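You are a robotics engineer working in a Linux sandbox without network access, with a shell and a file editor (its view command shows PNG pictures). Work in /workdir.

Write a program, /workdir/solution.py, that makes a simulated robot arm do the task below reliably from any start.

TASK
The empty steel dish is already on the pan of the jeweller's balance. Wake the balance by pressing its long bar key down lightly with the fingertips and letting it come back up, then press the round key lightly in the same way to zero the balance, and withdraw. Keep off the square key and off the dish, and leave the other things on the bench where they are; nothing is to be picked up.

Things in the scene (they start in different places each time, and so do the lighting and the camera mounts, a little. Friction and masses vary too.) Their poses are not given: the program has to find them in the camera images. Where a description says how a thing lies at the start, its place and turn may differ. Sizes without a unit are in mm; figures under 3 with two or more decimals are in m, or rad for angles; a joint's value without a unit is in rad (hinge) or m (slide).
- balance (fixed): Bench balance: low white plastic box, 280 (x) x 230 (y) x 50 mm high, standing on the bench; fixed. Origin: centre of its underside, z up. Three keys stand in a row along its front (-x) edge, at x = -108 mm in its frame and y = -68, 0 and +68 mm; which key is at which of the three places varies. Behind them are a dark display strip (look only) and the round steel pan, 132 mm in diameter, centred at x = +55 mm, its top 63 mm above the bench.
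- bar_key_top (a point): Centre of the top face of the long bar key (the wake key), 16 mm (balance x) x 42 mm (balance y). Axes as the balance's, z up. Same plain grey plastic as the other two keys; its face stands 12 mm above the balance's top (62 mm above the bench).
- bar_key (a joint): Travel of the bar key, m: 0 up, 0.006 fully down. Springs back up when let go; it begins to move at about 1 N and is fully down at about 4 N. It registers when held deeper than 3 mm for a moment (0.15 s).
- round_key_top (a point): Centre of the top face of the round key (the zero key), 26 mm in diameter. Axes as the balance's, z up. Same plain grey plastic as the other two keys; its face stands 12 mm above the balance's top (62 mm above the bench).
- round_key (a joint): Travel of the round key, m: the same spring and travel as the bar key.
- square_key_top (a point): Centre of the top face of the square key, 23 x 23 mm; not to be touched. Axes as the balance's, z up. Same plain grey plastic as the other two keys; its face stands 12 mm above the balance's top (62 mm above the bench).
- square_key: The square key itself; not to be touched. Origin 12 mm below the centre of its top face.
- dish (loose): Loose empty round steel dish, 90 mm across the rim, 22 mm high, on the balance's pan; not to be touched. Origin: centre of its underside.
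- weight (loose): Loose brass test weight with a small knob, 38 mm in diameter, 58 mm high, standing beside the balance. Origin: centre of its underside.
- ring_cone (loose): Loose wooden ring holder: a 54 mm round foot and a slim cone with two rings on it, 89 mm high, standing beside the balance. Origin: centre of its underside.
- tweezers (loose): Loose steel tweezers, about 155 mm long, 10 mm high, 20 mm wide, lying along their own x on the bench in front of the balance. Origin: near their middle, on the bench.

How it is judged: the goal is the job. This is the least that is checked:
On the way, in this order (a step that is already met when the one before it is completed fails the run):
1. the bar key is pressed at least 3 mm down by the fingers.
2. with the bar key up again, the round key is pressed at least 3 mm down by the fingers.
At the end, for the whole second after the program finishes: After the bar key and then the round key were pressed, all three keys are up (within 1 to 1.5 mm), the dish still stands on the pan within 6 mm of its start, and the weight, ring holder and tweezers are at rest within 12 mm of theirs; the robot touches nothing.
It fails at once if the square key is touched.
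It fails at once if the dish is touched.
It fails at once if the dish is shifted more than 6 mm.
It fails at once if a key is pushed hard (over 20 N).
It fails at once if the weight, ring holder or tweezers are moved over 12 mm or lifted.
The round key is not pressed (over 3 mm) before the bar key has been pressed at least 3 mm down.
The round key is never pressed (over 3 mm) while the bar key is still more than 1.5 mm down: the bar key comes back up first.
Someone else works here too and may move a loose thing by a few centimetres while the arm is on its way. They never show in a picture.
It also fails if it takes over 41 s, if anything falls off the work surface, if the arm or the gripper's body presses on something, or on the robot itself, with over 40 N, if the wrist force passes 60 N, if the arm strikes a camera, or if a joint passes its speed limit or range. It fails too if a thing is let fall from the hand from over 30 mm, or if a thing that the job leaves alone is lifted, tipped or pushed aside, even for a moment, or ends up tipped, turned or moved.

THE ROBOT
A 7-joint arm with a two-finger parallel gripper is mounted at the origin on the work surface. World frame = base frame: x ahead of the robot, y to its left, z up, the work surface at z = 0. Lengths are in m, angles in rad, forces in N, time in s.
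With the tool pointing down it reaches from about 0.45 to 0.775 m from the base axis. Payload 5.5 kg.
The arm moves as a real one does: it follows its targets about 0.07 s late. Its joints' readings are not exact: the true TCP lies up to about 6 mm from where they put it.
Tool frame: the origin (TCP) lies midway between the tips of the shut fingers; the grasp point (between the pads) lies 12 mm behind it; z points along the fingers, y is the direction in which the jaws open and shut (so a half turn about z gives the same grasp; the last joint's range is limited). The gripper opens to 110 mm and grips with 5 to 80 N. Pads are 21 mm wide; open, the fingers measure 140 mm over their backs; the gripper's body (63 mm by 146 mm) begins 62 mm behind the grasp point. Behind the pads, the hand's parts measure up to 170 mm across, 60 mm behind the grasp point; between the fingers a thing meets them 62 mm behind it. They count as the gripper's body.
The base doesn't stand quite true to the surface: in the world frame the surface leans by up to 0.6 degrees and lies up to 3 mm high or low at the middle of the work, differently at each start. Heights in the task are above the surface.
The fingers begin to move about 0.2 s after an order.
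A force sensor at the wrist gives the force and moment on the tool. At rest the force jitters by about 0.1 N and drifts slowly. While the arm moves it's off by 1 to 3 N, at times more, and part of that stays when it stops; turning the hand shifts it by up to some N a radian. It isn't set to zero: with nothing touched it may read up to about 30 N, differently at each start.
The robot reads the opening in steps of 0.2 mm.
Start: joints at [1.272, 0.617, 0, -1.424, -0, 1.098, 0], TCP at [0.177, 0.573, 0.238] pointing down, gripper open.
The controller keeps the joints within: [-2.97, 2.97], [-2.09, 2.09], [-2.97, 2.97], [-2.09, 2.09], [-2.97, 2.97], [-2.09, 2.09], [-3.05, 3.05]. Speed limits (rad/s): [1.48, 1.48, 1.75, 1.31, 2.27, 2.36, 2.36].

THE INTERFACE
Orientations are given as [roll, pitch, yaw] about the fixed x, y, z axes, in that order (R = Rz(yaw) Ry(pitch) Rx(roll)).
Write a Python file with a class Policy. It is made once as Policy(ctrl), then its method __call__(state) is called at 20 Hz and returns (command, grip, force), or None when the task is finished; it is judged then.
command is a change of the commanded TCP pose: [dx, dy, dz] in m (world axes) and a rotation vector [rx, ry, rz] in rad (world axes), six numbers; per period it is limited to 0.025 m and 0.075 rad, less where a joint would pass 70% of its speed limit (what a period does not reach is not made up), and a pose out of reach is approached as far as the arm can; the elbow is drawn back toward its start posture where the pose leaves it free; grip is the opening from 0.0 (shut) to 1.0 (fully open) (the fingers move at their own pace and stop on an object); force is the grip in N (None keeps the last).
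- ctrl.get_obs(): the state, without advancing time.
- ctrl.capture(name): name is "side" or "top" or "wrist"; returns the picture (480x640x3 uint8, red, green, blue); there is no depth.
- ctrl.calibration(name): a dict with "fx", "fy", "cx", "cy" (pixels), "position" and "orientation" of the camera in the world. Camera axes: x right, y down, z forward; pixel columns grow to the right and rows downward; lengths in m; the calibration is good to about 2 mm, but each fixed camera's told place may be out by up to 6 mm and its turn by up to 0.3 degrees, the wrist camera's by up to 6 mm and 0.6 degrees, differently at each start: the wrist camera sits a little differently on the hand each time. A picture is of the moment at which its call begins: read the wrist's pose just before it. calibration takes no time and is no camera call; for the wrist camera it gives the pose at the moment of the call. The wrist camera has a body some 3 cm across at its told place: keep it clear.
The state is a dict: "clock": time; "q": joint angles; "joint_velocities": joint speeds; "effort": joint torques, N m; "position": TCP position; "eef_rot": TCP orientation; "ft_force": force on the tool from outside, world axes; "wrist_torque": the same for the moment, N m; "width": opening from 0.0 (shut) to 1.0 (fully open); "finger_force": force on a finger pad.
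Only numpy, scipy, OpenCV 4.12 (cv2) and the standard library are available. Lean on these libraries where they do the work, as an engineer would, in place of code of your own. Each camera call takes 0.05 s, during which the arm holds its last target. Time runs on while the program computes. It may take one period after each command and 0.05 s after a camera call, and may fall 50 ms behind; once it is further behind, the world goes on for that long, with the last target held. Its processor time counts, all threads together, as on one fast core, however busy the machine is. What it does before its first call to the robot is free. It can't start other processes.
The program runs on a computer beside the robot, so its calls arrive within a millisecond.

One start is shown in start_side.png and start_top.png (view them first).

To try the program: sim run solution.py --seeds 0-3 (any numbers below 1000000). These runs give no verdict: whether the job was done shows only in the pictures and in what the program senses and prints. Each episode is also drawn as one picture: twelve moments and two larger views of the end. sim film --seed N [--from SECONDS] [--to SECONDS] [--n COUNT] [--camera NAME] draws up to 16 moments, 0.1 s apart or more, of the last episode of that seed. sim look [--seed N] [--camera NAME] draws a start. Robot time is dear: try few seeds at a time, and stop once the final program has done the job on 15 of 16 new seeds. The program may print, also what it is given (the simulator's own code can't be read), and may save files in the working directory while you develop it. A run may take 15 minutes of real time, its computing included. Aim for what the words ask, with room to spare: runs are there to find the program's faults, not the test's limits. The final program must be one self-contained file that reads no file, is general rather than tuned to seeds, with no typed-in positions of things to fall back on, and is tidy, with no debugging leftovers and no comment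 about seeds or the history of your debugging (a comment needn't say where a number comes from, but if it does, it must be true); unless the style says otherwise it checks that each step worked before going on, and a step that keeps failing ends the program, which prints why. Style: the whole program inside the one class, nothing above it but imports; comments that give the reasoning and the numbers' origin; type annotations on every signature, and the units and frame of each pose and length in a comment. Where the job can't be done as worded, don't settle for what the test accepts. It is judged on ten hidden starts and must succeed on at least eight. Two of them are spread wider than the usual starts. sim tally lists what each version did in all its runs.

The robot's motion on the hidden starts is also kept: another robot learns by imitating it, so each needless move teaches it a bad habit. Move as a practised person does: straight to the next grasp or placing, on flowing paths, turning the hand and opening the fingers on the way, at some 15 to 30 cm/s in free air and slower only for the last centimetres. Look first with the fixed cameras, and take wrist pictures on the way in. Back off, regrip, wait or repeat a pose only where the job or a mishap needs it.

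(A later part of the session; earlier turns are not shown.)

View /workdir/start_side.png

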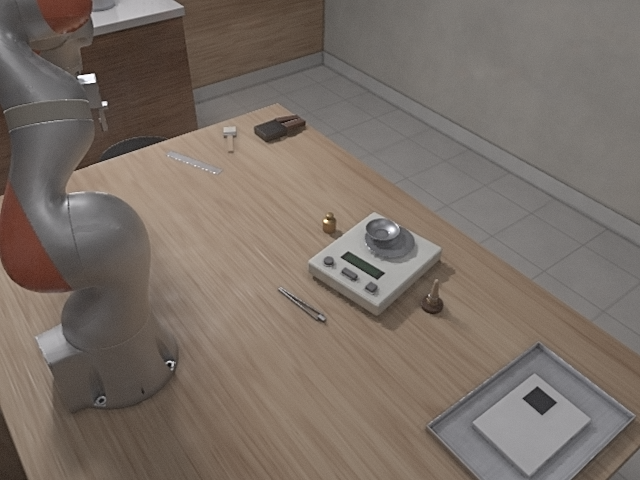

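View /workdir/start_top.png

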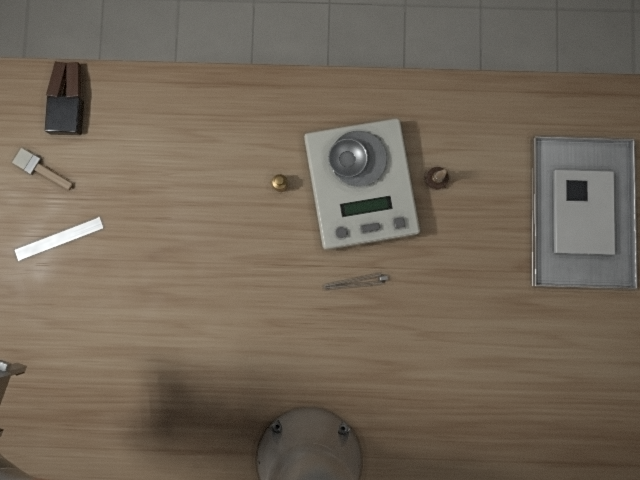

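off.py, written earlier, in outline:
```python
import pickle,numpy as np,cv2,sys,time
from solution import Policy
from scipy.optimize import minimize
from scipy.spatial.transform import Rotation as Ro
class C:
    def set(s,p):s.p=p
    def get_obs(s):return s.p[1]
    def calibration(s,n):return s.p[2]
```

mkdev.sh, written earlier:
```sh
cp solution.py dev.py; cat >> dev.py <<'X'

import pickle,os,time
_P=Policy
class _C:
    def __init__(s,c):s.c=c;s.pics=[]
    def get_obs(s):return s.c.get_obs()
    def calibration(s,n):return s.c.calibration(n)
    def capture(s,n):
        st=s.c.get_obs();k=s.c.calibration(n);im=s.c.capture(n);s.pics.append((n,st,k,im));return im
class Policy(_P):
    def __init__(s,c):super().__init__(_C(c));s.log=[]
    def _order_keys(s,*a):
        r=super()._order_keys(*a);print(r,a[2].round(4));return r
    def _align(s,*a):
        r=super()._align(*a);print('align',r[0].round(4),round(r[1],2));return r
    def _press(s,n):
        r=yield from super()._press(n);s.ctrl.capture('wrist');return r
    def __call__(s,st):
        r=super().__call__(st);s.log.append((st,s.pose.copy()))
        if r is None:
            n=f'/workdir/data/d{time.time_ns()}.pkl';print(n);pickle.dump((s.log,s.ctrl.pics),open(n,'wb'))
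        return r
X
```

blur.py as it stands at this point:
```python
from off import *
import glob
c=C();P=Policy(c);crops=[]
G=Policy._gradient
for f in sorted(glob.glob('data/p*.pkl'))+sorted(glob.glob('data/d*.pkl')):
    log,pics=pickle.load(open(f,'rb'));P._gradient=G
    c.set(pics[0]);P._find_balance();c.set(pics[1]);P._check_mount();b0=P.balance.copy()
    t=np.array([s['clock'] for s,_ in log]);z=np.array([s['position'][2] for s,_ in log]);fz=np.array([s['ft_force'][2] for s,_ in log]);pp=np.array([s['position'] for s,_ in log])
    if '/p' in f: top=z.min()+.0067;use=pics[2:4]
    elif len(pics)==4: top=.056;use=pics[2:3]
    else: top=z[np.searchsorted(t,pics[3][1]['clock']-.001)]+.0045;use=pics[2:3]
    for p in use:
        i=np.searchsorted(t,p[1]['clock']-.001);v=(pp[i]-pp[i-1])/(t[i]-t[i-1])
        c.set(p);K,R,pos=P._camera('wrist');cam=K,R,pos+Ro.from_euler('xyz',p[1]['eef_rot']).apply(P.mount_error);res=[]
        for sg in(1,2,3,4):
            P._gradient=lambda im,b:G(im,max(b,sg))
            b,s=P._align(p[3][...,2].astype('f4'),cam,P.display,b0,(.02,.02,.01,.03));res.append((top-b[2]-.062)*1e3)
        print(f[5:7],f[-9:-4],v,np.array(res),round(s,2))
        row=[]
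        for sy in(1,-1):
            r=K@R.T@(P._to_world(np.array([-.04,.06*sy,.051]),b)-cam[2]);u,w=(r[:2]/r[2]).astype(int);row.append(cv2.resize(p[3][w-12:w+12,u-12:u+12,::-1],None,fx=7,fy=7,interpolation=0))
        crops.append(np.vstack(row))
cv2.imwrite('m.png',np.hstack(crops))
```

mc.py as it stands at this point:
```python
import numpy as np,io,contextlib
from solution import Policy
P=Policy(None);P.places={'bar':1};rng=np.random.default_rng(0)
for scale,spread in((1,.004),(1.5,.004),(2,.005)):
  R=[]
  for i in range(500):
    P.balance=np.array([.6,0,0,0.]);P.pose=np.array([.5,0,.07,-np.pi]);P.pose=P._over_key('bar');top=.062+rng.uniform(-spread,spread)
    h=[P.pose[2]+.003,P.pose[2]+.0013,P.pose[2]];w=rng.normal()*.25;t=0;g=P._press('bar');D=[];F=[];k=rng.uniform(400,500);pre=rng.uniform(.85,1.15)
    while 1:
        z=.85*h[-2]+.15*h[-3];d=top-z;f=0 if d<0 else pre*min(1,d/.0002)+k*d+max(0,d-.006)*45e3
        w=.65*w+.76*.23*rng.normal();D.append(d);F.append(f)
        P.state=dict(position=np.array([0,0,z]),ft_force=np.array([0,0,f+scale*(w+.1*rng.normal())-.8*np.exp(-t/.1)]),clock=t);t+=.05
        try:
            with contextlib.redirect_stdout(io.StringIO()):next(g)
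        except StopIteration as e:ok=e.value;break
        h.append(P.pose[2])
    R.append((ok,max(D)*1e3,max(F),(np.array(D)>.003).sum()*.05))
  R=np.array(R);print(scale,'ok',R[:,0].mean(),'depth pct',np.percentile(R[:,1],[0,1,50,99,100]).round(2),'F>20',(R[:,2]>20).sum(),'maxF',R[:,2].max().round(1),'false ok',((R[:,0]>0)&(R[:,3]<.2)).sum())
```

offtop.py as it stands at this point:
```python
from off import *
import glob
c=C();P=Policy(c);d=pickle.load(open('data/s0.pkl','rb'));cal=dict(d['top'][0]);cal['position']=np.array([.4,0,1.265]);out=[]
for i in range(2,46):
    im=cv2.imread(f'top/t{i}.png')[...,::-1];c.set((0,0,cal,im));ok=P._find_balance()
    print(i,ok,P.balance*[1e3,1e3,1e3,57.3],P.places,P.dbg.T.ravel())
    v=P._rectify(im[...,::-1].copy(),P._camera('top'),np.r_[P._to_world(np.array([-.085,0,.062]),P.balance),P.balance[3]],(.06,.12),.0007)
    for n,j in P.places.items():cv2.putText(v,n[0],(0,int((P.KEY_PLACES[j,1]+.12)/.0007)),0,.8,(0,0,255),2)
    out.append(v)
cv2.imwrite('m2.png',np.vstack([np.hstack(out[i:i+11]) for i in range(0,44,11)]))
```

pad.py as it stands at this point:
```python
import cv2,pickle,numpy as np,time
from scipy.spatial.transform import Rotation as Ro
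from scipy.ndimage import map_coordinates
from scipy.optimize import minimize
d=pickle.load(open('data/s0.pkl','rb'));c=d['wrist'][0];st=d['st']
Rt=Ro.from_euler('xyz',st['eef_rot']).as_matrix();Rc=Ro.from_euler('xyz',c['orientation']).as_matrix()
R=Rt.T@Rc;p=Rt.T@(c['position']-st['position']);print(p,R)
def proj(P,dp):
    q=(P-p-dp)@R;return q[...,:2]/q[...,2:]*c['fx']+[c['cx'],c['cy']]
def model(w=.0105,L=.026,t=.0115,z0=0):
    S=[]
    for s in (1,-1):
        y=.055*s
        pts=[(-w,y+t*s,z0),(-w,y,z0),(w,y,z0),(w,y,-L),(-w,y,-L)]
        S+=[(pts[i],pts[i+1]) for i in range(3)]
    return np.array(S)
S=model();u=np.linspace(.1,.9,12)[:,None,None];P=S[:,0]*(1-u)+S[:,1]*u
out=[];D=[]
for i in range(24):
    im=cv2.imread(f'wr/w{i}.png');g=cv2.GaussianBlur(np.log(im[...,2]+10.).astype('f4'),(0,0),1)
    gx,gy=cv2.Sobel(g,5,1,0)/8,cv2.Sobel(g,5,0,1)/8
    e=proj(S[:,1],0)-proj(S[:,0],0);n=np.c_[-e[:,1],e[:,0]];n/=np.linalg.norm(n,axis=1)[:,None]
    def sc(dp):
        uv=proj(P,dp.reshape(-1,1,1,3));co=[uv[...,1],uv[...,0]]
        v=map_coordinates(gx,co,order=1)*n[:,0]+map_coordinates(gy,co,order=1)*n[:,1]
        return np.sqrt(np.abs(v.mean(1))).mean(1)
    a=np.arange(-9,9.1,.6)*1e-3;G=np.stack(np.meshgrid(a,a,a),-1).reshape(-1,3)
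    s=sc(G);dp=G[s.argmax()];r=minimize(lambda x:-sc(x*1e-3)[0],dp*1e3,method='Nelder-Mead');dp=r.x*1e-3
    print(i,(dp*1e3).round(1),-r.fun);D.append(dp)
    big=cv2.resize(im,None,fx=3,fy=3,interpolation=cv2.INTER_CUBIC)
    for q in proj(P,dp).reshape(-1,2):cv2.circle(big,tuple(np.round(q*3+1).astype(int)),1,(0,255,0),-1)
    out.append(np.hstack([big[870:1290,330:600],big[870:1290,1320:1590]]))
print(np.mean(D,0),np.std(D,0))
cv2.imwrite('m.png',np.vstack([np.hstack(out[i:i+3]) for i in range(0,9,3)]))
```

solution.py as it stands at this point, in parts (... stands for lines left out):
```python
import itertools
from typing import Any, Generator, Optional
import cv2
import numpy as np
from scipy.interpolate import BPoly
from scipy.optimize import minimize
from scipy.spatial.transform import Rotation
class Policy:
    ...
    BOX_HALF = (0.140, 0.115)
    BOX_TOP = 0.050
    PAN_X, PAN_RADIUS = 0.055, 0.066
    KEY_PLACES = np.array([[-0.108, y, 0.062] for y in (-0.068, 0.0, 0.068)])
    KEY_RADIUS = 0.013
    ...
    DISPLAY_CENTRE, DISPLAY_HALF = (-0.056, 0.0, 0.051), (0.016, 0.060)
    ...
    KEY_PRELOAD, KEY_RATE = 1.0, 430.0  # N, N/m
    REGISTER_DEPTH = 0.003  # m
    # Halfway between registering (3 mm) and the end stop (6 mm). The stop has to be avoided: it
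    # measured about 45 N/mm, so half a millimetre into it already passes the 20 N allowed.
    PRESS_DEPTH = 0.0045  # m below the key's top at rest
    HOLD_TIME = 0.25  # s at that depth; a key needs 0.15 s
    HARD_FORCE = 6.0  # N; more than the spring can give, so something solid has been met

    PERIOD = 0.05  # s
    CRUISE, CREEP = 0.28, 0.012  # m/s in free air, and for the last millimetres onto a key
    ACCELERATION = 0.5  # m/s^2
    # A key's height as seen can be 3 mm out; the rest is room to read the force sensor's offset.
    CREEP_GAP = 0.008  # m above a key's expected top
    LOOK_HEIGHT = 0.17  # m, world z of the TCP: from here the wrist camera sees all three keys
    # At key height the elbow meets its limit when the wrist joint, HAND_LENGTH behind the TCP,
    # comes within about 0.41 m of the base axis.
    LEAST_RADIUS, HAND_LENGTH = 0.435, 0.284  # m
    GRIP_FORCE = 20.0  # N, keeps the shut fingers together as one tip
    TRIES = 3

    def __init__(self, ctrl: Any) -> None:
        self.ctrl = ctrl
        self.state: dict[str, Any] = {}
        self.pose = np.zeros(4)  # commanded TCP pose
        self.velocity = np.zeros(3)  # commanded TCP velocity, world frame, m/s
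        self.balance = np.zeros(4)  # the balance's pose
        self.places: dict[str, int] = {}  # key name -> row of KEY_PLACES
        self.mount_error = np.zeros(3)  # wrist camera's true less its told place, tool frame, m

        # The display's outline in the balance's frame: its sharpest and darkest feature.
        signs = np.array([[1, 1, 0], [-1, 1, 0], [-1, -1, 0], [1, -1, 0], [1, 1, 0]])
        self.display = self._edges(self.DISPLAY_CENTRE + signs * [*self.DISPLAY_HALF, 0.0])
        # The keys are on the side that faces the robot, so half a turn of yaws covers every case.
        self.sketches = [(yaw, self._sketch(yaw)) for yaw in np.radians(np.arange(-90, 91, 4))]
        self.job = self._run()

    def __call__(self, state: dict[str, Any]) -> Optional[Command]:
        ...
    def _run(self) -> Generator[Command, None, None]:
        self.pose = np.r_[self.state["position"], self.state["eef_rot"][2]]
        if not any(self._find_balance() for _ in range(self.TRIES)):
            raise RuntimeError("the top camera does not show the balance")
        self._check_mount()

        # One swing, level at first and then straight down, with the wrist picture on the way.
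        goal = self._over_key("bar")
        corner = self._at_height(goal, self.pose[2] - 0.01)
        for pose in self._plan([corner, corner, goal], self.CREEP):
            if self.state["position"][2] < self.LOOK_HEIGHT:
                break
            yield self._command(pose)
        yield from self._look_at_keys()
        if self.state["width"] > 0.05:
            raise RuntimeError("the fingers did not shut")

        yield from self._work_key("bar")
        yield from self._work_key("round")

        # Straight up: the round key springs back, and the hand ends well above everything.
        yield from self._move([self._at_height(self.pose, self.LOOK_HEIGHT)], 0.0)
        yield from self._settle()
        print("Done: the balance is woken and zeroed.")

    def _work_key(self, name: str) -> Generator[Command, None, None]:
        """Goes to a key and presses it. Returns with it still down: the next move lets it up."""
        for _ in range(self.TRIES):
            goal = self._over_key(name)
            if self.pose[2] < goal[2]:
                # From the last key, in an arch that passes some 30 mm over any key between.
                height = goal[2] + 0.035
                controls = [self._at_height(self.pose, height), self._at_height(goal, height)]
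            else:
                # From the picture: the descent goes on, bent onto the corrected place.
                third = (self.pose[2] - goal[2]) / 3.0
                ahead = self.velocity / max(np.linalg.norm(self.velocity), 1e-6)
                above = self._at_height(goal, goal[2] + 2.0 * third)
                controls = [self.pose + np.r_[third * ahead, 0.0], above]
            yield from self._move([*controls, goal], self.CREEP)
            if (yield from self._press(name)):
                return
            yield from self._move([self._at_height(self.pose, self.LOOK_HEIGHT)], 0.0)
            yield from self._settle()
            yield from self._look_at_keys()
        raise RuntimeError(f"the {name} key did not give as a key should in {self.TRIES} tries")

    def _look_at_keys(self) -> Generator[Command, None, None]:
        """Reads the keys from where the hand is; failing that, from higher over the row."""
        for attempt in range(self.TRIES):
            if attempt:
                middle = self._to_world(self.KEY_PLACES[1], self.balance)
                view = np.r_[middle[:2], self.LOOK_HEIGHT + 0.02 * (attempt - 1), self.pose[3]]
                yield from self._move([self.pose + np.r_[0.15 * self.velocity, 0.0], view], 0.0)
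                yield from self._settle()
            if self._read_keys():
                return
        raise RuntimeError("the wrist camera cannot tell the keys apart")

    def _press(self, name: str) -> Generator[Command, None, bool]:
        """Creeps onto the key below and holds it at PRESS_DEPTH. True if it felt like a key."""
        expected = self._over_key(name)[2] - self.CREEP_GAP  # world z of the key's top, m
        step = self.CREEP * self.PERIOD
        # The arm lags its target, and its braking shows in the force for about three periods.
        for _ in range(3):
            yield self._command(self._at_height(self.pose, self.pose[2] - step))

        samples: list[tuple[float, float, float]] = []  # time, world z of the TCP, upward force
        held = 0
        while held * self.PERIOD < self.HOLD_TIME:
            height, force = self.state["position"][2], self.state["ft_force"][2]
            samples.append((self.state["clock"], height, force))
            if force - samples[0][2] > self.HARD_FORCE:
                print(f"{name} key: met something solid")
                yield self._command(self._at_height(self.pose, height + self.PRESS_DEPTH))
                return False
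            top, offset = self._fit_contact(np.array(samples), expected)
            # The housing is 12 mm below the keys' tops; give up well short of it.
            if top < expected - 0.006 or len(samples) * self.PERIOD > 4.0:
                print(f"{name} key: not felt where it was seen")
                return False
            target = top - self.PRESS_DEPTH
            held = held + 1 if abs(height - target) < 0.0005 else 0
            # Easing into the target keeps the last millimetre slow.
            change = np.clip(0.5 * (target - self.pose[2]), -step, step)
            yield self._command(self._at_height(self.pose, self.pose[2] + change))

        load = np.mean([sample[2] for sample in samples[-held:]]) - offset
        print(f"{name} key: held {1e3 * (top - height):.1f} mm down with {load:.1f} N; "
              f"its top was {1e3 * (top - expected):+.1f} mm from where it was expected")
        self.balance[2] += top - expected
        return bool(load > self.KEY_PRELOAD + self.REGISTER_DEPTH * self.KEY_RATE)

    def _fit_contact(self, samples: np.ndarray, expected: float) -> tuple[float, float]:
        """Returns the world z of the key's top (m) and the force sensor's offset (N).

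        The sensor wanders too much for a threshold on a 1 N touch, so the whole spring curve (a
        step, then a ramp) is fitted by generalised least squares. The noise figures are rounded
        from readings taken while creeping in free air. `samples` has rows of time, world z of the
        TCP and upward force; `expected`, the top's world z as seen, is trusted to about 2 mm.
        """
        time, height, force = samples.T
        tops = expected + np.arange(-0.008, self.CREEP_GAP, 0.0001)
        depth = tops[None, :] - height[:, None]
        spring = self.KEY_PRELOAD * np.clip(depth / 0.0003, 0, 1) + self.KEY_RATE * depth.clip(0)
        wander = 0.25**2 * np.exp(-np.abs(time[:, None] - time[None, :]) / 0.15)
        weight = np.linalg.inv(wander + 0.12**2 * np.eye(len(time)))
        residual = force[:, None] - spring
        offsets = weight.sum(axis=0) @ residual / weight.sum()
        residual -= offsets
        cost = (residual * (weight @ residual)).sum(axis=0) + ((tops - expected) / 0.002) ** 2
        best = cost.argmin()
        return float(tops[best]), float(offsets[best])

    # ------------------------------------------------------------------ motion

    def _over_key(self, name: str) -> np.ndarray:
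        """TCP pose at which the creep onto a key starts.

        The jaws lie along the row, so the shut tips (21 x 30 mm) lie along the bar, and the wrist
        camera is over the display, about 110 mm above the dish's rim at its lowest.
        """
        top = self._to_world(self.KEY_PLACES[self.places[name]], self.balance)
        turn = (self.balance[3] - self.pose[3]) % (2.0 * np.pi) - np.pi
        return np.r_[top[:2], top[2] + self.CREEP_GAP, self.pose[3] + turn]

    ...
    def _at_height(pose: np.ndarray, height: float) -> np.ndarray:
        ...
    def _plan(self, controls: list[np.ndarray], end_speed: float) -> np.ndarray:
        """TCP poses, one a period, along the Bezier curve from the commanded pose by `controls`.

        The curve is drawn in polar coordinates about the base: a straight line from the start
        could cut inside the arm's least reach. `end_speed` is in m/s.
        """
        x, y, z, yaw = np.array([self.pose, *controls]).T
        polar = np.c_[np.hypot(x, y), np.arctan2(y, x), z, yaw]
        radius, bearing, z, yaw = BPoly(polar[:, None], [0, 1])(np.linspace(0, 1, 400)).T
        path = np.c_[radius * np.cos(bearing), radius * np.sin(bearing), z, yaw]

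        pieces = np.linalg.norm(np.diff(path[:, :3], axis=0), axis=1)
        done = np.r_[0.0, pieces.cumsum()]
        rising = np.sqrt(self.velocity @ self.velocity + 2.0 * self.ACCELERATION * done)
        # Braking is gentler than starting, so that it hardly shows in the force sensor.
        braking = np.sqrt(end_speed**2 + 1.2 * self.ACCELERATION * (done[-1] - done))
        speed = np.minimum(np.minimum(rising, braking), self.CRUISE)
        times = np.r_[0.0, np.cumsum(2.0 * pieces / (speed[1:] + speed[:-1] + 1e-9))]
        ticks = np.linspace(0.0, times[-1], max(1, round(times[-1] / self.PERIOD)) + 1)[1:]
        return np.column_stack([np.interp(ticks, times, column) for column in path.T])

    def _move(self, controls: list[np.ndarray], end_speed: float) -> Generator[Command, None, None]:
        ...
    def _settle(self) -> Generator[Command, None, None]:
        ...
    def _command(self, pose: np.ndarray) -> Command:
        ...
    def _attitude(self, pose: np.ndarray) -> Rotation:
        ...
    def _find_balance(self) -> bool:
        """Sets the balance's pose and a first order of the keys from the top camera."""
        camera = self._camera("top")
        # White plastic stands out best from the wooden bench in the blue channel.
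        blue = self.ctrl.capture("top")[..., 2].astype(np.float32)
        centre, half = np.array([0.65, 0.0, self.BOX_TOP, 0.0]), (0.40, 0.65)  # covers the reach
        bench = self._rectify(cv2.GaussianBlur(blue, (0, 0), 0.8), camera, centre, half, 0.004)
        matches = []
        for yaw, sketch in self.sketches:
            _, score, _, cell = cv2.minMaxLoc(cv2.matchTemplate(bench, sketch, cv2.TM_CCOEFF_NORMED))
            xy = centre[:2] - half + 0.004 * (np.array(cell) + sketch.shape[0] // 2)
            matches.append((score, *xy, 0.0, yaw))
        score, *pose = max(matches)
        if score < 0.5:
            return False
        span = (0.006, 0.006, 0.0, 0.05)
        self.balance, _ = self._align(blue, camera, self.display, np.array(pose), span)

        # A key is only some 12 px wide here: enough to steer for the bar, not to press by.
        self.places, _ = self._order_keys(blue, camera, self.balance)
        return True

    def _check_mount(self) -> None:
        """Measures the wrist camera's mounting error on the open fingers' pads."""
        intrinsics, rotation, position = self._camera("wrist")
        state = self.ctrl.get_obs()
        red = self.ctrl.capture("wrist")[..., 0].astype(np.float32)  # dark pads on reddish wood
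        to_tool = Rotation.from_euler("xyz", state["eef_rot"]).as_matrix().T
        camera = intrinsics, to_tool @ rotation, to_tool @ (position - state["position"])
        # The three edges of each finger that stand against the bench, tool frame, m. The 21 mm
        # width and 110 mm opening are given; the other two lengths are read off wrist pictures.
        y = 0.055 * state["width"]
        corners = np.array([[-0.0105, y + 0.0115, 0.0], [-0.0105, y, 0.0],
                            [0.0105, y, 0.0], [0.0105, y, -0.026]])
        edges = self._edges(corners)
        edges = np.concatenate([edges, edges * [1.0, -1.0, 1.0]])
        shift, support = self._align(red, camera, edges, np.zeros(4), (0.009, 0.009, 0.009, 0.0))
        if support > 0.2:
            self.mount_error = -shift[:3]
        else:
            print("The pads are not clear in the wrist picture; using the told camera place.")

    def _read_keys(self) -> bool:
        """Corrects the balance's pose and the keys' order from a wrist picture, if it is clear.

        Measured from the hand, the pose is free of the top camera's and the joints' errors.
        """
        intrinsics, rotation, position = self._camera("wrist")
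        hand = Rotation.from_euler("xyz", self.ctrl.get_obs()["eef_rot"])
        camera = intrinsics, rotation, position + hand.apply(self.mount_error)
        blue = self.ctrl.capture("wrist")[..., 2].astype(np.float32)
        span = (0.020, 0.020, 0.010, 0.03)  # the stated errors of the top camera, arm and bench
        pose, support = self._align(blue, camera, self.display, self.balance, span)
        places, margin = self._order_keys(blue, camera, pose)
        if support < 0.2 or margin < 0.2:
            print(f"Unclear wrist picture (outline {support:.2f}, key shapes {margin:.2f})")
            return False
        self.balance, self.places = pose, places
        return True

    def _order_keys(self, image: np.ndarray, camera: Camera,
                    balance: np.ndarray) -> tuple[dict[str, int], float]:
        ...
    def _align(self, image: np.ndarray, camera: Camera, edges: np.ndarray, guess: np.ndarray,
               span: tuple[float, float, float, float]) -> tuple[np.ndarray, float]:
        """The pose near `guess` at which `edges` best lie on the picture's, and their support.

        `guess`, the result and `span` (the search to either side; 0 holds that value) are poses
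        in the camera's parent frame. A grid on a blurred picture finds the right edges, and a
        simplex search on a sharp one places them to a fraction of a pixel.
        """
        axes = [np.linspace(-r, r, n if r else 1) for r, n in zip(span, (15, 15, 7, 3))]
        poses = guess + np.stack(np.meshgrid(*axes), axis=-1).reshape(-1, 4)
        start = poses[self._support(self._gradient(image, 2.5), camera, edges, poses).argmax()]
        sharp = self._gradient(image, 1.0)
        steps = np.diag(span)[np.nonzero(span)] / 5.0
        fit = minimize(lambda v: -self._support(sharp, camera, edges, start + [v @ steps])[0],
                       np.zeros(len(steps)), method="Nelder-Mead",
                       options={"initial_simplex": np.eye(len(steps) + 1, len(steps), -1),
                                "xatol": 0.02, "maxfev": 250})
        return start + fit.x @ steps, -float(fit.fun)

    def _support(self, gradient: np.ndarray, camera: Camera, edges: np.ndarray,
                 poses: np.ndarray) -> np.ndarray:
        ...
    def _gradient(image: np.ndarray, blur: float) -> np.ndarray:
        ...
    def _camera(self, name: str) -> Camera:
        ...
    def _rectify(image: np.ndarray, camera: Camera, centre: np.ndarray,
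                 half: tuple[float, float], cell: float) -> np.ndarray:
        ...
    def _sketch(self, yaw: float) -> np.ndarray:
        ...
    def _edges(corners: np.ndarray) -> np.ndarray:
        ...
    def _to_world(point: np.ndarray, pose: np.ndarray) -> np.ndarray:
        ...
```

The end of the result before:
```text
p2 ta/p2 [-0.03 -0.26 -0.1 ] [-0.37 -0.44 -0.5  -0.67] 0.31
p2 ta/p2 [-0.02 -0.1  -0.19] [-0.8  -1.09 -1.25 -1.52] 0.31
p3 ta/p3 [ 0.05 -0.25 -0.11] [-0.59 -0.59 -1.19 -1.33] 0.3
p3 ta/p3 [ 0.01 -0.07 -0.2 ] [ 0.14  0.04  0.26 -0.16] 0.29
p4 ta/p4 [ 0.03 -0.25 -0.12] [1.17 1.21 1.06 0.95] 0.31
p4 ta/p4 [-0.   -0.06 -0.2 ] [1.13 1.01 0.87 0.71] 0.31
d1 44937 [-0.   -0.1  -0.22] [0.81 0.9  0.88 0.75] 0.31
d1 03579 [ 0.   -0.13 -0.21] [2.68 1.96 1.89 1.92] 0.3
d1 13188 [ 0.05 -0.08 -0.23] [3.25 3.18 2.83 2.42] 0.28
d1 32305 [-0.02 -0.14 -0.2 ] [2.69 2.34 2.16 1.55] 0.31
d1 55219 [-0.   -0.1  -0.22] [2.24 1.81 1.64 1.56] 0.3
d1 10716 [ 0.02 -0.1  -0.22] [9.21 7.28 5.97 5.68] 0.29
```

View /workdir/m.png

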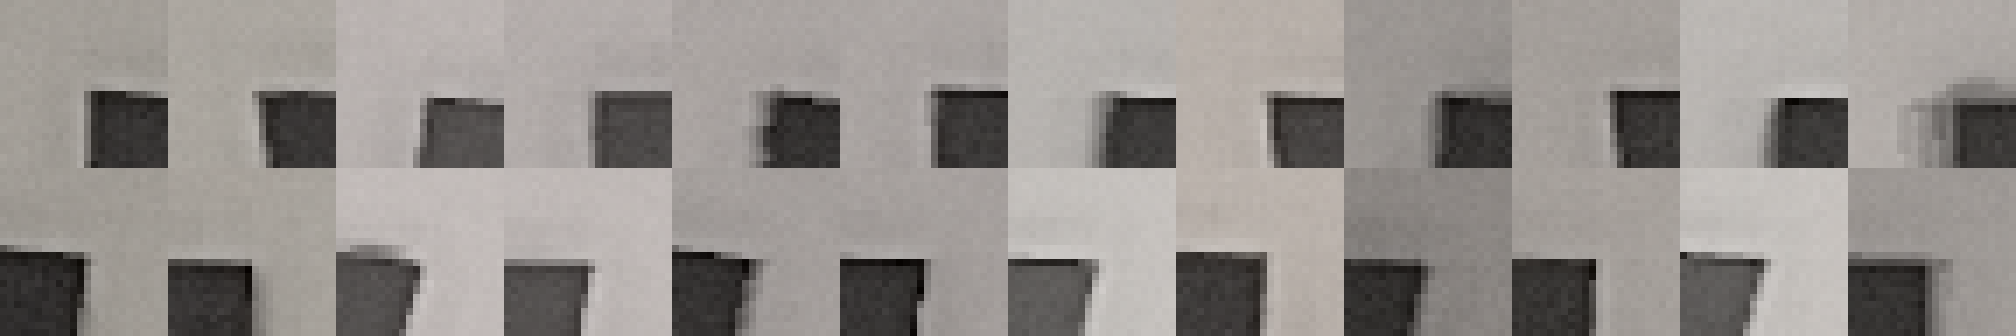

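```bash
cd /workdir; sed -i "s/P._align(p\[3\]\[...,2\].astype('f4'),cam/P._align(255*(p[3][...,2].astype('f4')\/255)**2.2,cam/" blur.py; python3 blur.py
```

```text
p2 ta/p2 [-0.03 -0.26 -0.1 ] [-0.45 -0.51 -0.47 -0.8 ] 0.43
p2 ta/p2 [-0.02 -0.1  -0.19] [-1.25 -1.36 -1.58 -2.01] 0.42
p3 ta/p3 [ 0.05 -0.25 -0.11] [-0.75 -1.3  -1.27 -1.42] 0.45
p3 ta/p3 [ 0.01 -0.07 -0.2 ] [-0.02  0.1  -0.06 -0.15] 0.43
p4 ta/p4 [ 0.03 -0.25 -0.12] [0.54 0.71 0.76 0.62] 0.42
p4 ta/p4 [-0.   -0.06 -0.2 ] [0.98 1.   0.97 0.94] 0.41
d1 44937 [-0.   -0.1  -0.22] [0.54 0.82 0.31 0.27] 0.44
d1 03579 [ 0.   -0.13 -0.21] [1.9  2.11 2.01 2.03] 0.41
d1 13188 [ 0.05 -0.08 -0.23] [2.52 2.46 2.27 2.  ] 0.36
d1 32305 [-0.02 -0.14 -0.2 ] [2.11 2.34 2.4  2.21] 0.43
d1 55219 [-0.   -0.1  -0.22] [1.54 1.54 1.54 1.02] 0.44
d1 10716 [ 0.02 -0.1  -0.22] [3.51 5.27 4.19 3.07] 0.4
```

```bash
cd /workdir; python3 - <<'E'
s=open('solution.py').read()
def rep(a,b):
    global s
    assert s.count(a)==1,a
    s=s.replace(a,b)
rep('''    CRUISE, CREEP = 0.28, 0.012  # m/s in free air, and for the last millimetres onto a key
''','''    # Speeds, m/s: high over the bench; near the balance, where more would blur the wrist
    # picture; and for the last centimetre onto a key.
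    CRUISE, NEAR, CREEP = 0.28, 0.16, 0.012
''')
rep('''    # A key's height as seen can be 3 mm out; the rest is room to read the force sensor's offset.
    CREEP_GAP = 0.008  # m above a key's expected top
    LOOK_HEIGHT = 0.17  # m, world z of the TCP: from here the wrist camera sees all three keys
''','''    # Likely error (m) of a key's height when it has only been seen, and once another has been
    # felt: the bench's 0.6 degree lean is 1.4 mm over the row.
    SEEN_DOUBT, FELT_DOUBT = 0.0025, 0.0012
    LOOK_HEIGHT = 0.155  # m, world z of the TCP: from here the wrist camera sees all three keys
''')
rep('''        self.places: dict''','''        self.doubt = self.SEEN_DOUBT  # likely error of its height, m
        self.places: dict''')
rep('''self._over_key(name)[2] - self.CREEP_GAP  # world z of the key's top, m''','''self._key_top(name)[2]''')
rep('''        self.balance[2] += top - expected
''','''        self.balance[2] += top - expected
        self.doubt = self.FELT_DOUBT
''')
rep("self.balance, self.places = pose, places","self.balance, self.places, self.doubt = pose, places, self.SEEN_DOUBT")
rep('''TCP and upward force; `expected`, the top's world z as seen, is trusted to about 2 mm.''','''TCP and upward force; `expected` is the top's world z as known beforehand.''')
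rep("tops = expected + np.arange(-0.008, self.CREEP_GAP, 0.0001)","tops = np.arange(expected - 0.008, height[0] + 0.001, 0.0001)")
rep("((tops - expected) / 0.002) ** 2\n        best","((tops - expected) / self.doubt) ** 2\n        best")
rep('''    def _over_key(''','''    def _key_top(self, name: str) -> np.ndarray:
        """Centre of a key's top face at rest, world frame, m."""
        return self._to_world(self.KEY_PLACES[self.places[name]], self.balance)

    def _over_key(''')
rep('''        top = self._to_world(self.KEY_PLACES[self.places[name]], self.balance)
        turn''','''        top = self._key_top(name)
        # Even a key that stands high must leave 4 mm of free creep to read the sensor's offset in.
        gap = 2.5 * self.doubt + 0.004
        turn''')
rep("top[2] + self.CREEP_GAP","top[2] + gap")
rep('''        speed = np.minimum(np.minimum(rising, braking), self.CRUISE)
''','''        limit = np.interp(z - self.LOOK_HEIGHT, [0.015, 0.06], [self.NEAR, self.CRUISE])
        speed = np.min([rising, braking, limit], axis=0)
''')
rep('''            _, score, _, cell = cv2.minMaxLoc(cv2.matchTemplate(bench, sketch, cv2.TM_CCOEFF_NORMED))
''','''            likeness = cv2.matchTemplate(bench, sketch, cv2.TM_CCOEFF_NORMED)
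            _, score, _, cell = cv2.minMaxLoc(likeness)
''')
rep("np.array(pose), span)","np.array(pose), span, 1.0)")
rep('''        shift, support = self._align(red, camera, edges, np.zeros(4), (0.009, 0.009, 0.009, 0.0))
''','''        span = (0.009, 0.009, 0.009, 0.0)  # the stated 6 mm, and 0.6 degrees seen from 0.16 m
        shift, support = self._align(red, camera, edges, np.zeros(4), span, 1.0)
''')
rep('''        pose, support = self._align(blue, camera, self.display, self.balance, span)
''','''        # Motion smears white over the dark display, which then looks smaller and so further off.
        # With the gamma undone and a wide blur, the fit finds the middle of each smear instead.
        light = 255.0 * (blue / 255.0) ** 2.2
        pose, support = self._align(light, camera, self.display, self.balance, span, 3.0)
''')
rep('''span: tuple[float, float, float, float]) -> tuple[np.ndarray, float]:''','''span: tuple[float, ...], blur: float) -> tuple[np.ndarray, float]:''')
rep('''simplex search on a sharp one places them to a fraction of a pixel.''','''simplex search on one smoothed by `blur` (px) places them to a fraction of a pixel.''')
rep("sharp = self._gradient(image, 1.0)","fine = self._gradient(image, blur)")
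rep("self._support(sharp,","self._support(fine,")
rep("self._gradient(image, 2.5)","self._gradient(image, max(blur, 2.5))")
rep('''        yield from self._move([self._at_height(self.pose, self.LOOK_HEIGHT)], 0.0)
        yield from self._settle()
        print(''','''        yield from self._move([self._at_height(self.pose, self.pose[2] + 0.11)], 0.0)
        yield from self._settle()
        print(''')
rep("self.LOOK_HEIGHT + 0.02 * (attempt - 1)","self.LOOK_HEIGHT + 0.02 * attempt")
rep("height = goal[2] + 0.035","height = self._key_top(name)[2] + 0.042")
open('solution.py','w').write(s)
E
awk 'length>100' solution.py
sed -i "s/for scale,spread in((1,.004),(1.5,.004),(2,.005)):/for scale,spread,db in((1,.006,.0025),(1,.002,.0012),(1.5,.005,.0025)):/; s/P.balance=np.array/P.doubt=db;P.balance=np.array/" mc.py; python3 mc.py
sh mkdev.sh; cat >> dev.py <<'E'
_Q=Policy
class Policy(_Q):
    def _find_balance(s):
        r=super()._find_balance();s.places={'bar':s.places['round'],'round':s.places['bar']};return r
E
sim run dev.py --seeds 26
```

```text
        start = poses[self._support(self._gradient(image, max(blur, 2.5)), camera, edges, poses).argmax()]
1 ok 0.996 depth pct [0.64 3.96 4.42 4.93 5.08] F>20 0 maxF 3.4 false ok 1
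1 ok 1.0 depth pct [3.24 3.94 4.42 4.88 5.69] F>20 0 maxF 3.5 false ok 0
1.5 ok 0.992 depth pct [2.25 3.8  4.42 5.71 6.26] F>20 0 maxF 15.4 false ok 1
seed 26: ran (10.3 s)
  peaks (forces smoothed over 0.04 s; joint_speed as a share of its limit): {'wrist_N': 3.92, 'joint_speed': 0.26}
  printed:
    align [ 0.5813  0.2559  0.     -0.1327] 0.52
    ({'bar': 2, 'round': 0}, 0.322456955909729) [ 0.5813  0.2559  0.     -0.1327]
    align [ 0.004   0.0017 -0.0018  0.    ] 0.43
    align [ 0.5855  0.2491 -0.0083 -0.1602] 0.46
    ({'bar': 2, 'round': 0}, 0.5971789360046387) [ 0.5855  0.2491 -0.0083 -0.1602]
    bar key: held 4.4 mm down with 2.8 N; its top was +2.5 mm from where it was expected
    round key: held 4.4 mm down with 3.1 N; its top was +0.7 mm from where it was expected
    Done: the balance is woken and zeroed.
    /workdir/data/d1799218105378004495.pkl
seed 26 drawn, picture: /workdir/pics/film_13_26.png
1 run
```

```bash
cd /workdir; python3 - <<'E'
s=open('solution.py').read()
a='''        start = poses[self._support(self._gradient(image, max(blur, 2.5)), camera, edges, poses).argmax()]
        fine = self._gradient(image, blur)
'''
assert a in s
s=s.replace(a,'''        coarse, fine = self._gradient(image, max(blur, 2.5)), self._gradient(image, blur)
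        start = poses[self._support(coarse, camera, edges, poses).argmax()]
''')
s=s.replace('''        # Braking is gentler than starting, so that it hardly shows in the force sensor.
        braking = np.sqrt(end_speed**2 + 1.2 * self.ACCELERATION * (done[-1] - done))''','''        braking = np.sqrt(end_speed**2 + 2.0 * self.BRAKING * (done[-1] - done))''')
s=s.replace("    ACCELERATION = 0.5  # m/s^2\n","    ACCELERATION, BRAKING = 0.5, 0.3  # m/s^2; gentle braking disturbs the force sensor less\n")
s=s.replace("        if score < 0.5:\n","        if score < 0.5:  # the balance correlates at about 0.8\n")
open('solution.py','w').write(s)
E
cat > thr.py <<'E'
from off import *
c=C();P=Policy(c);d=pickle.load(open('data/s0.pkl','rb'));cal=dict(d['top'][0]);cal['position']=np.array([.4,0,1.265]);S=[]
for i in range(2,46):
    im=cv2.imread(f'top/t{i}.png')[...,::-1];c.set((0,0,cal,im))
    b=P._rectify(cv2.GaussianBlur(im[...,2].astype('f4'),(0,0),.8),P._camera('top'),np.array([.65,0,.05,0]),(.4,.65),.004)
    M=np.max([cv2.matchTemplate(b,s,cv2.TM_CCOEFF_NORMED) for _,s in P.sketches],0);_,a,_,l=cv2.minMaxLoc(M);cv2.circle(M,l,25,0,-1);S.append((a,M.max()))
S=np.array(S);print('top best',S[:,0].min(),S[:,0].mean(),'rival',S[:,1].max(),'gap',(S[:,0]-S[:,1]).min())
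A=P._align;R=[]
P._align=lambda *a:(R.append(A(*a)),R[-1])[1]
for i in range(24):
    c.set((0,d['st'],d['wrist'][0],cv2.imread(f'wr/w{i}.png')[...,::-1]));P._check_mount()
print(np.array([[*(-r[0][:3]*1e3),r[1]] for r in R]).T)
E
python3 thr.py; sim run solution.py --seeds 100-107
```

```text
top best 0.6359296441078186 0.7990770082582127 rival 0.4850958585739136 gap 0.23346373438835144
[[-2.36 -1.86 -4.11  1.09  1.3   4.66  0.52  0.32 -0.93  0.84 -3.23 -5.1   2.64  0.46 -2.02  1.51 -2.41  4.25 -3.77 -0.91  0.76  2.43 -1.9  -0.55]
 [ 1.76 -4.26  0.55 -0.14 -0.09  1.2   1.61 -1.71 -2.33  2.25 -4.09  1.08 -0.89  2.79  1.   -5.82 -1.3  -1.54 -0.24 -3.54 -0.    0.03  0.61  0.25]
 [ 2.54  0.98 -0.46  2.56 -4.51 -2.81  4.38  1.58  1.14  1.45 -2.79 -3.2   3.67  2.48  1.2   3.77  3.44  2.32  2.34 -0.12  2.24  1.22 -2.18  5.  ]
 [ 0.32  0.44  0.34  0.38  0.42  0.35  0.45  0.4   0.43  0.32  0.43  0.3   0.42  0.4   0.4   0.4   0.37  0.3   0.3   0.36  0.46  0.44  0.42  0.4 ]]
seed 100: ran (9.8 s)
  peaks (forces smoothed over 0.04 s; joint_speed as a share of its limit): {'wrist_N': 3.89, 'joint_speed': 0.26}
  printed:
    bar key: held 4.5 mm down with 2.9 N; its top was +0.8 mm from where it was expected
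    round key: held 4.4 mm down with 2.9 N; its top was +0.2 mm from where it was expected
    Done: the balance is woken and zeroed.
seed 101: ran (11.2 s)
  peaks (forces smoothed over 0.04 s; joint_speed as a share of its limit): {'wrist_N': 4.01, 'joint_speed': 0.31}
  printed:
    bar key: held 4.4 mm down with 2.9 N; its top was +0.9 mm from where it was expected
    round key: held 4.5 mm down with 3.0 N; its top was -0.3 mm from where it was expected
    Done: the balance is woken and zeroed.
seed 102: ran (10.35 s)
  peaks (forces smoothed over 0.04 s; joint_speed as a share of its limit): {'wrist_N': 3.9, 'joint_speed': 0.3}
  printed:
    bar key: held 4.5 mm down with 2.7 N; its top was +0.8 mm from where it was expected
    round key: held 4.5 mm down with 3.0 N; its top was -0.4 mm from where it was expected
    Done: the balance is woken and zeroed.
seed 103: ran (10.1 s)
  peaks (forces smoothed over 0.04 s; joint_speed as a share of its limit): {'wrist_N': 3.9, 'joint_speed': 0.3}
  printed:
    bar key: held 4.4 mm down with 2.9 N; its top was -0.8 mm from where it was expected
    round key: held 4.4 mm down with 2.9 N; its top was +0.1 mm from where it was expected
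    Done: the balance is woken and zeroed.
seed 104: ran (10.05 s)
  peaks (forces smoothed over 0.04 s; joint_speed as a share of its limit): {'wrist_N': 3.85, 'joint_speed': 0.28}
  printed:
    bar key: held 4.4 mm down with 3.0 N; its top was +0.8 mm from where it was expected
    round key: held 4.4 mm down with 2.8 N; its top was -0.4 mm from where it was expected
    Done: the balance is woken and zeroed.
seed 105: ran (10.35 s)
  peaks (forces smoothed over 0.04 s; joint_speed as a share of its limit): {'wrist_N': 3.91, 'joint_speed': 0.3}
  printed:
    bar key: held 4.5 mm down with 2.9 N; its top was +1.4 mm from where it was expected
    round key: held 4.4 mm down with 2.9 N; its top was -0.4 mm from where it was expected
    Done: the balance is woken and zeroed.
seed 106: ran (10.5 s)
  peaks (forces smoothed over 0.04 s; joint_speed as a share of its limit): {'wrist_N': 3.95, 'joint_speed': 0.3}
  printed:
    bar key: held 4.4 mm down with 2.9 N; its top was +0.1 mm from where it was expected
    round key: held 4.4 mm down with 2.7 N; its top was -0.4 mm from where it was expected
    Done: the balance is woken and zeroed.
seed 107: ran (10.4 s)
  peaks (forces smoothed over 0.04 s; joint_speed as a share of its limit): {'wrist_N': 3.88, 'joint_speed': 0.31}
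  printed:
    bar key: held 4.5 mm down with 3.0 N; its top was +1.0 mm from where it was expected
    round key: held 4.5 mm down with 2.8 N; its top was +0.3 mm from where it was expected
    Done: the balance is woken and zeroed.
seed 100 drawn, picture: /workdir/pics/film_21_100.png
seed 101 drawn, picture: /workdir/pics/film_21_101.png
seed 102 drawn, picture: /workdir/pics/film_21_102.png
seed 103 drawn, picture: /workdir/pics/film_21_103.png
seed 104 drawn, picture: /workdir/pics/film_21_104.png
seed 105 drawn, picture: /workdir/pics/film_21_105.png
seed 106 drawn, picture: /workdir/pics/film_21_106.png
seed 107 drawn, picture: /workdir/pics/film_21_107.png
8 run
```

```bash
cd /workdir; sim run solution.py --seeds 108-115 | grep -v drawn; sim film --seed 100 --camera wrist --n 16 --from 3 --to 9.8; sim tally
```

```text
seed 108: ran (9.85 s)
  peaks (forces smoothed over 0.04 s; joint_speed as a share of its limit): {'wrist_N': 3.91, 'joint_speed': 0.27}
  printed:
    bar key: held 4.4 mm down with 3.0 N; its top was -0.8 mm from where it was expected
    round key: held 4.5 mm down with 2.9 N; its top was +0.5 mm from where it was expected
    Done: the balance is woken and zeroed.
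seed 109: ran (10.15 s)
  peaks (forces smoothed over 0.04 s; joint_speed as a share of its limit): {'wrist_N': 3.96, 'joint_speed': 0.27}
  printed:
    bar key: held 4.4 mm down with 2.9 N; its top was -3.2 mm from where it was expected
    round key: held 4.4 mm down with 3.0 N; its top was +0.7 mm from where it was expected
    Done: the balance is woken and zeroed.
seed 110: ran (10.4 s)
  peaks (forces smoothed over 0.04 s; joint_speed as a share of its limit): {'wrist_N': 3.82, 'joint_speed': 0.31}
  printed:
    bar key: held 4.4 mm down with 2.9 N; its top was +0.2 mm from where it was expected
    round key: held 4.4 mm down with 3.0 N; its top was +0.0 mm from where it was expected
    Done: the balance is woken and zeroed.
seed 111: ran (11.1 s)
  peaks (forces smoothed over 0.04 s; joint_speed as a share of its limit): {'wrist_N': 3.97, 'joint_speed': 0.32}
  printed:
    bar key: held 4.4 mm down with 2.8 N; its top was +0.1 mm from where it was expected
    round key: held 4.4 mm down with 2.9 N; its top was -0.2 mm from where it was expected
    Done: the balance is woken and zeroed.
seed 112: ran (9.25 s)
  peaks (forces smoothed over 0.04 s; joint_speed as a share of its limit): {'wrist_N': 3.93, 'joint_speed': 0.27}
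  printed:
    bar key: held 4.4 mm down with 3.2 N; its top was +1.7 mm from where it was expected
    round key: held 4.4 mm down with 2.8 N; its top was +0.4 mm from where it was expected
    Done: the balance is woken and zeroed.
seed 113: ran (10.95 s)
  peaks (forces smoothed over 0.04 s; joint_speed as a share of its limit): {'wrist_N': 3.94, 'joint_speed': 0.32}
  printed:
    bar key: held 4.7 mm down with 3.1 N; its top was +1.4 mm from where it was expected
    round key: held 4.4 mm down with 2.8 N; its top was +0.2 mm from where it was expected
    Done: the balance is woken and zeroed.
seed 114: ran (11.15 s)
  peaks (forces smoothed over 0.04 s; joint_speed as a share of its limit): {'wrist_N': 4.01, 'joint_speed': 0.32}
  printed:
    bar key: held 4.4 mm down with 2.9 N; its top was -0.2 mm from where it was expected
    round key: held 4.4 mm down with 2.8 N; its top was -0.4 mm from where it was expected
    Done: the balance is woken and zeroed.
seed 115: ran (10.75 s)
  peaks (forces smoothed over 0.04 s; joint_speed as a share of its limit): {'wrist_N': 3.95, 'joint_speed': 0.31}
  printed:
    bar key: held 4.4 mm down with 2.8 N; its top was -0.3 mm from where it was expected
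    round key: held 4.5 mm down with 2.9 N; its top was -0.1 mm from where it was expected
    Done: the balance is woken and zeroed.
8 run
picture: /workdir/pics/part_0_100.png
version 1, probe.py: 2 runs, on seeds 0-1; peak wrist force 0 N, highest fall 0 mm, largest shift of a thing to be left alone 0 mm
version 2, probe2.py: 3 runs, on seeds 2-4; peak wrist force 33 N, highest fall 0 mm, largest shift of a thing to be left alone 0 mm
version 3, dev.py: 4 runs, on seeds 23,26,30,41; peak wrist force 6 N, highest fall 0 mm, largest shift of a thing to be left alone 0 mm
version 4, dev.py: 1 runs, on seeds 30; peak wrist force 6 N, highest fall 0 mm, largest shift of a thing to be left alone 0 mm
version 5, dev.py: 1 runs, on seeds 26; peak wrist force 18 N, highest fall 0 mm, largest shift of a thing to be left alone 0 mm
version 6, dev.py: 1 runs, on seeds 26; peak wrist force 18 N, highest fall 0 mm, largest shift of a thing to be left alone 0 mm
version 7, dev.py: 1 runs, on seeds 26; peak wrist force 4 N, highest fall 0 mm, largest shift of a thing to be left alone 0 mm
version 8, solution.py as it stands: 16 runs, on seeds 100-115; peak wrist force 4 N, highest fall 0 mm, largest shift of a thing to be left alone 0 mm
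```

View /workdir/pics/part_0_100.png

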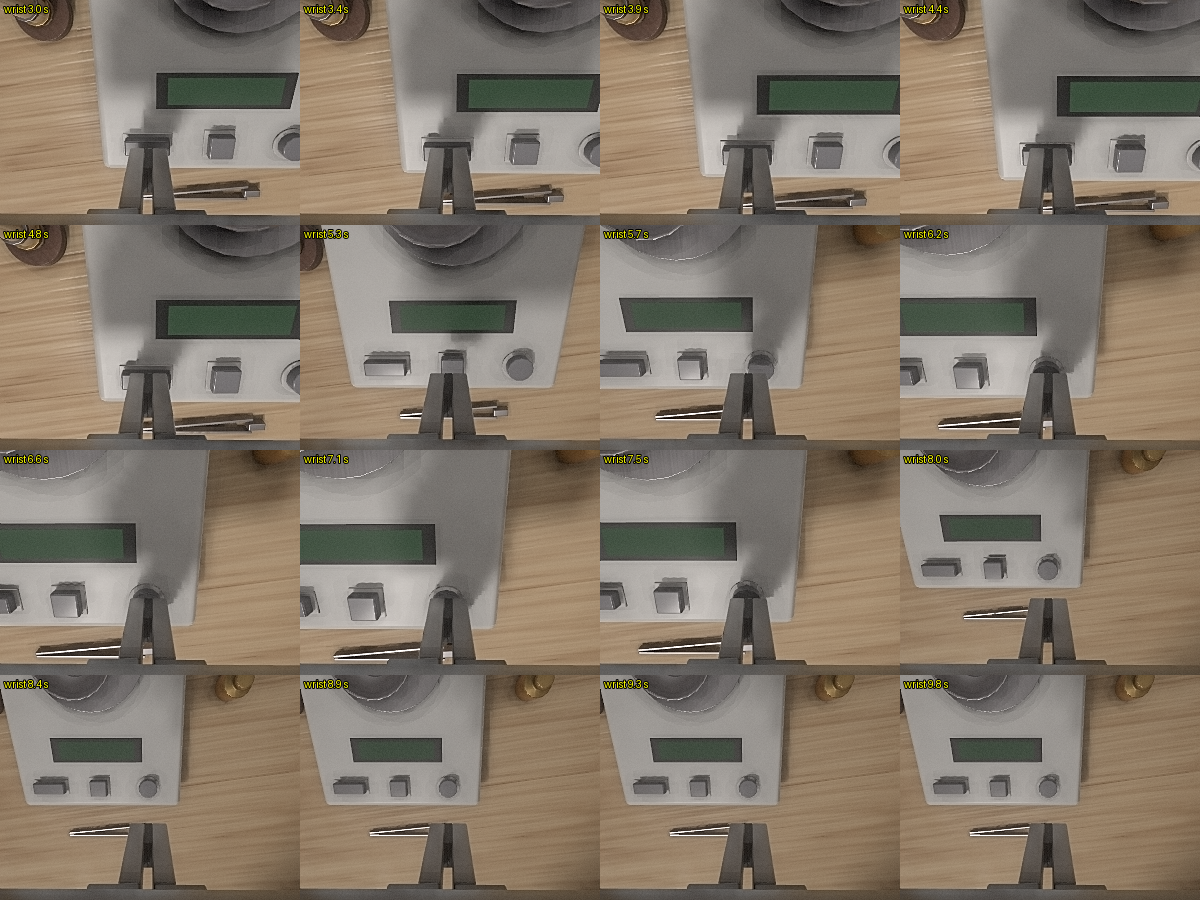

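```bash
cd /workdir; python3 - <<'E'
import subprocess,cv2,numpy as np
T=[9.8,11.2,10.35,10.1,10.05,10.35,10.5,10.4,9.85,10.15,10.4,11.1,9.25,10.95,11.15,10.75];o=[]
for i,t in enumerate(T):
    f=subprocess.run(f'sim film --seed {100+i} --camera wrist --n 2 --from {t-5.45:.2f} --to {t-2.7:.2f}',shell=True,capture_output=True,text=True).stdout.split()[-1]
    im=cv2.imread(f);
    if i==0:print(im.shape)
    h=im.shape[0];w=min(im.shape[1],int(h*8/3));o.append(cv2.resize(im[:,:w],(640,240)))
o+= [o[0]*0]*2
cv2.imwrite('m.png',np.vstack([np.hstack(o[i:i+3]) for i in range(0,18,3)]))
E
```

View /workdir/m.png

```text
(450, 1200, 3)
```

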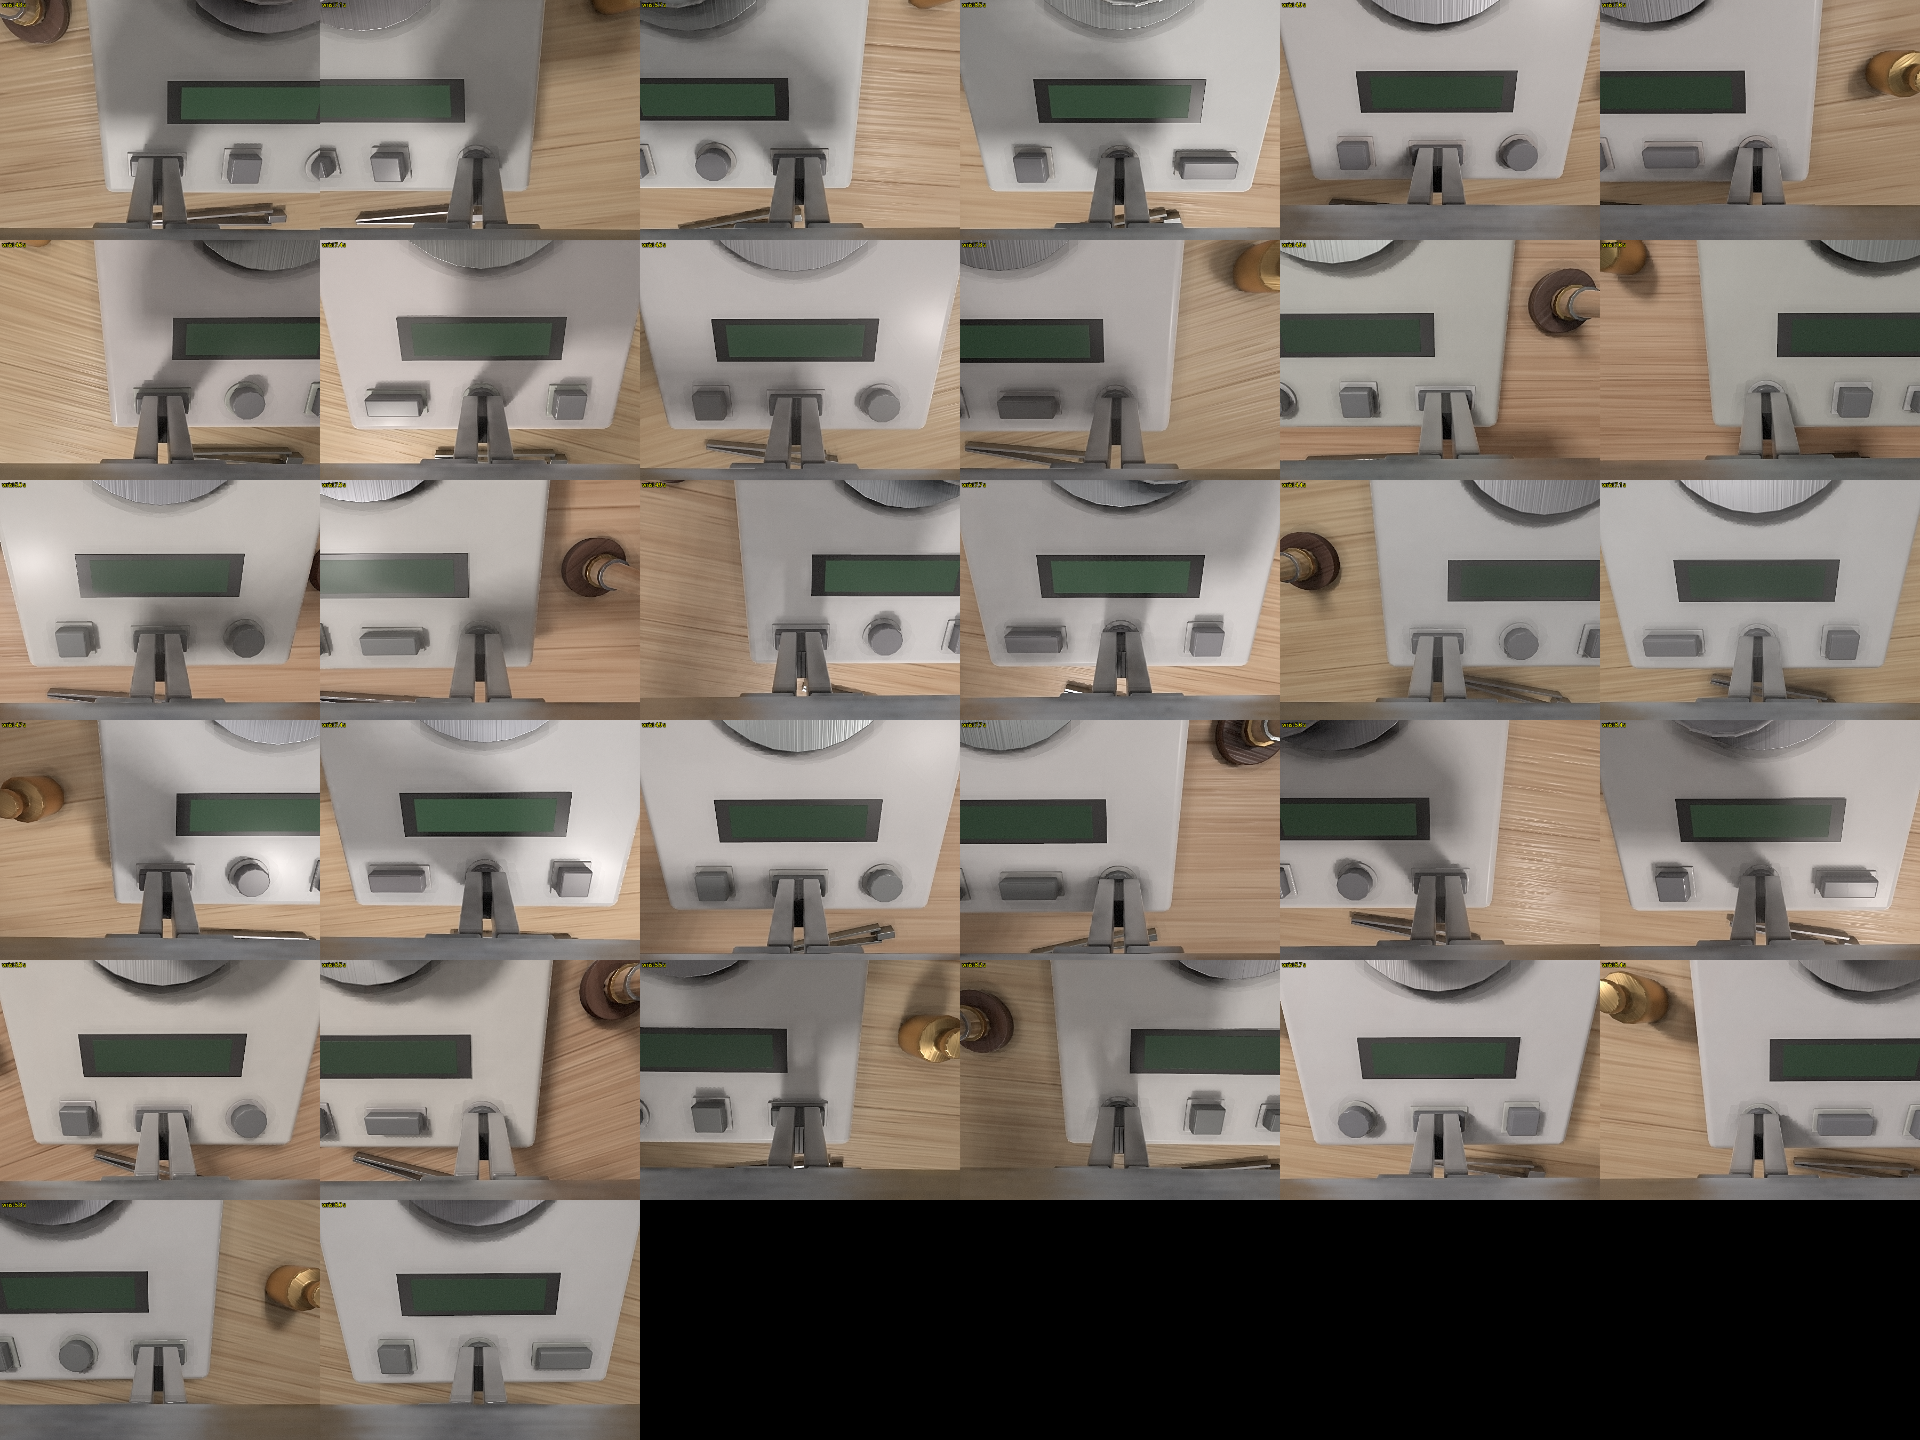

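```bash
cd /workdir; rm -rf data top wr __pycache__ m.png m2.png mkdev.sh; find . -maxdepth 1 -name '*.py' ! -name solution.py -delete; ls; sim tally | tail -1
```

```text
pics
solution.py
start_side.png
start_top.png
version 8, solution.py as it stands: 16 runs, on seeds 100-115; peak wrist force 4 N, highest fall 0 mm, largest shift of a thing to be left alone 0 mm
```

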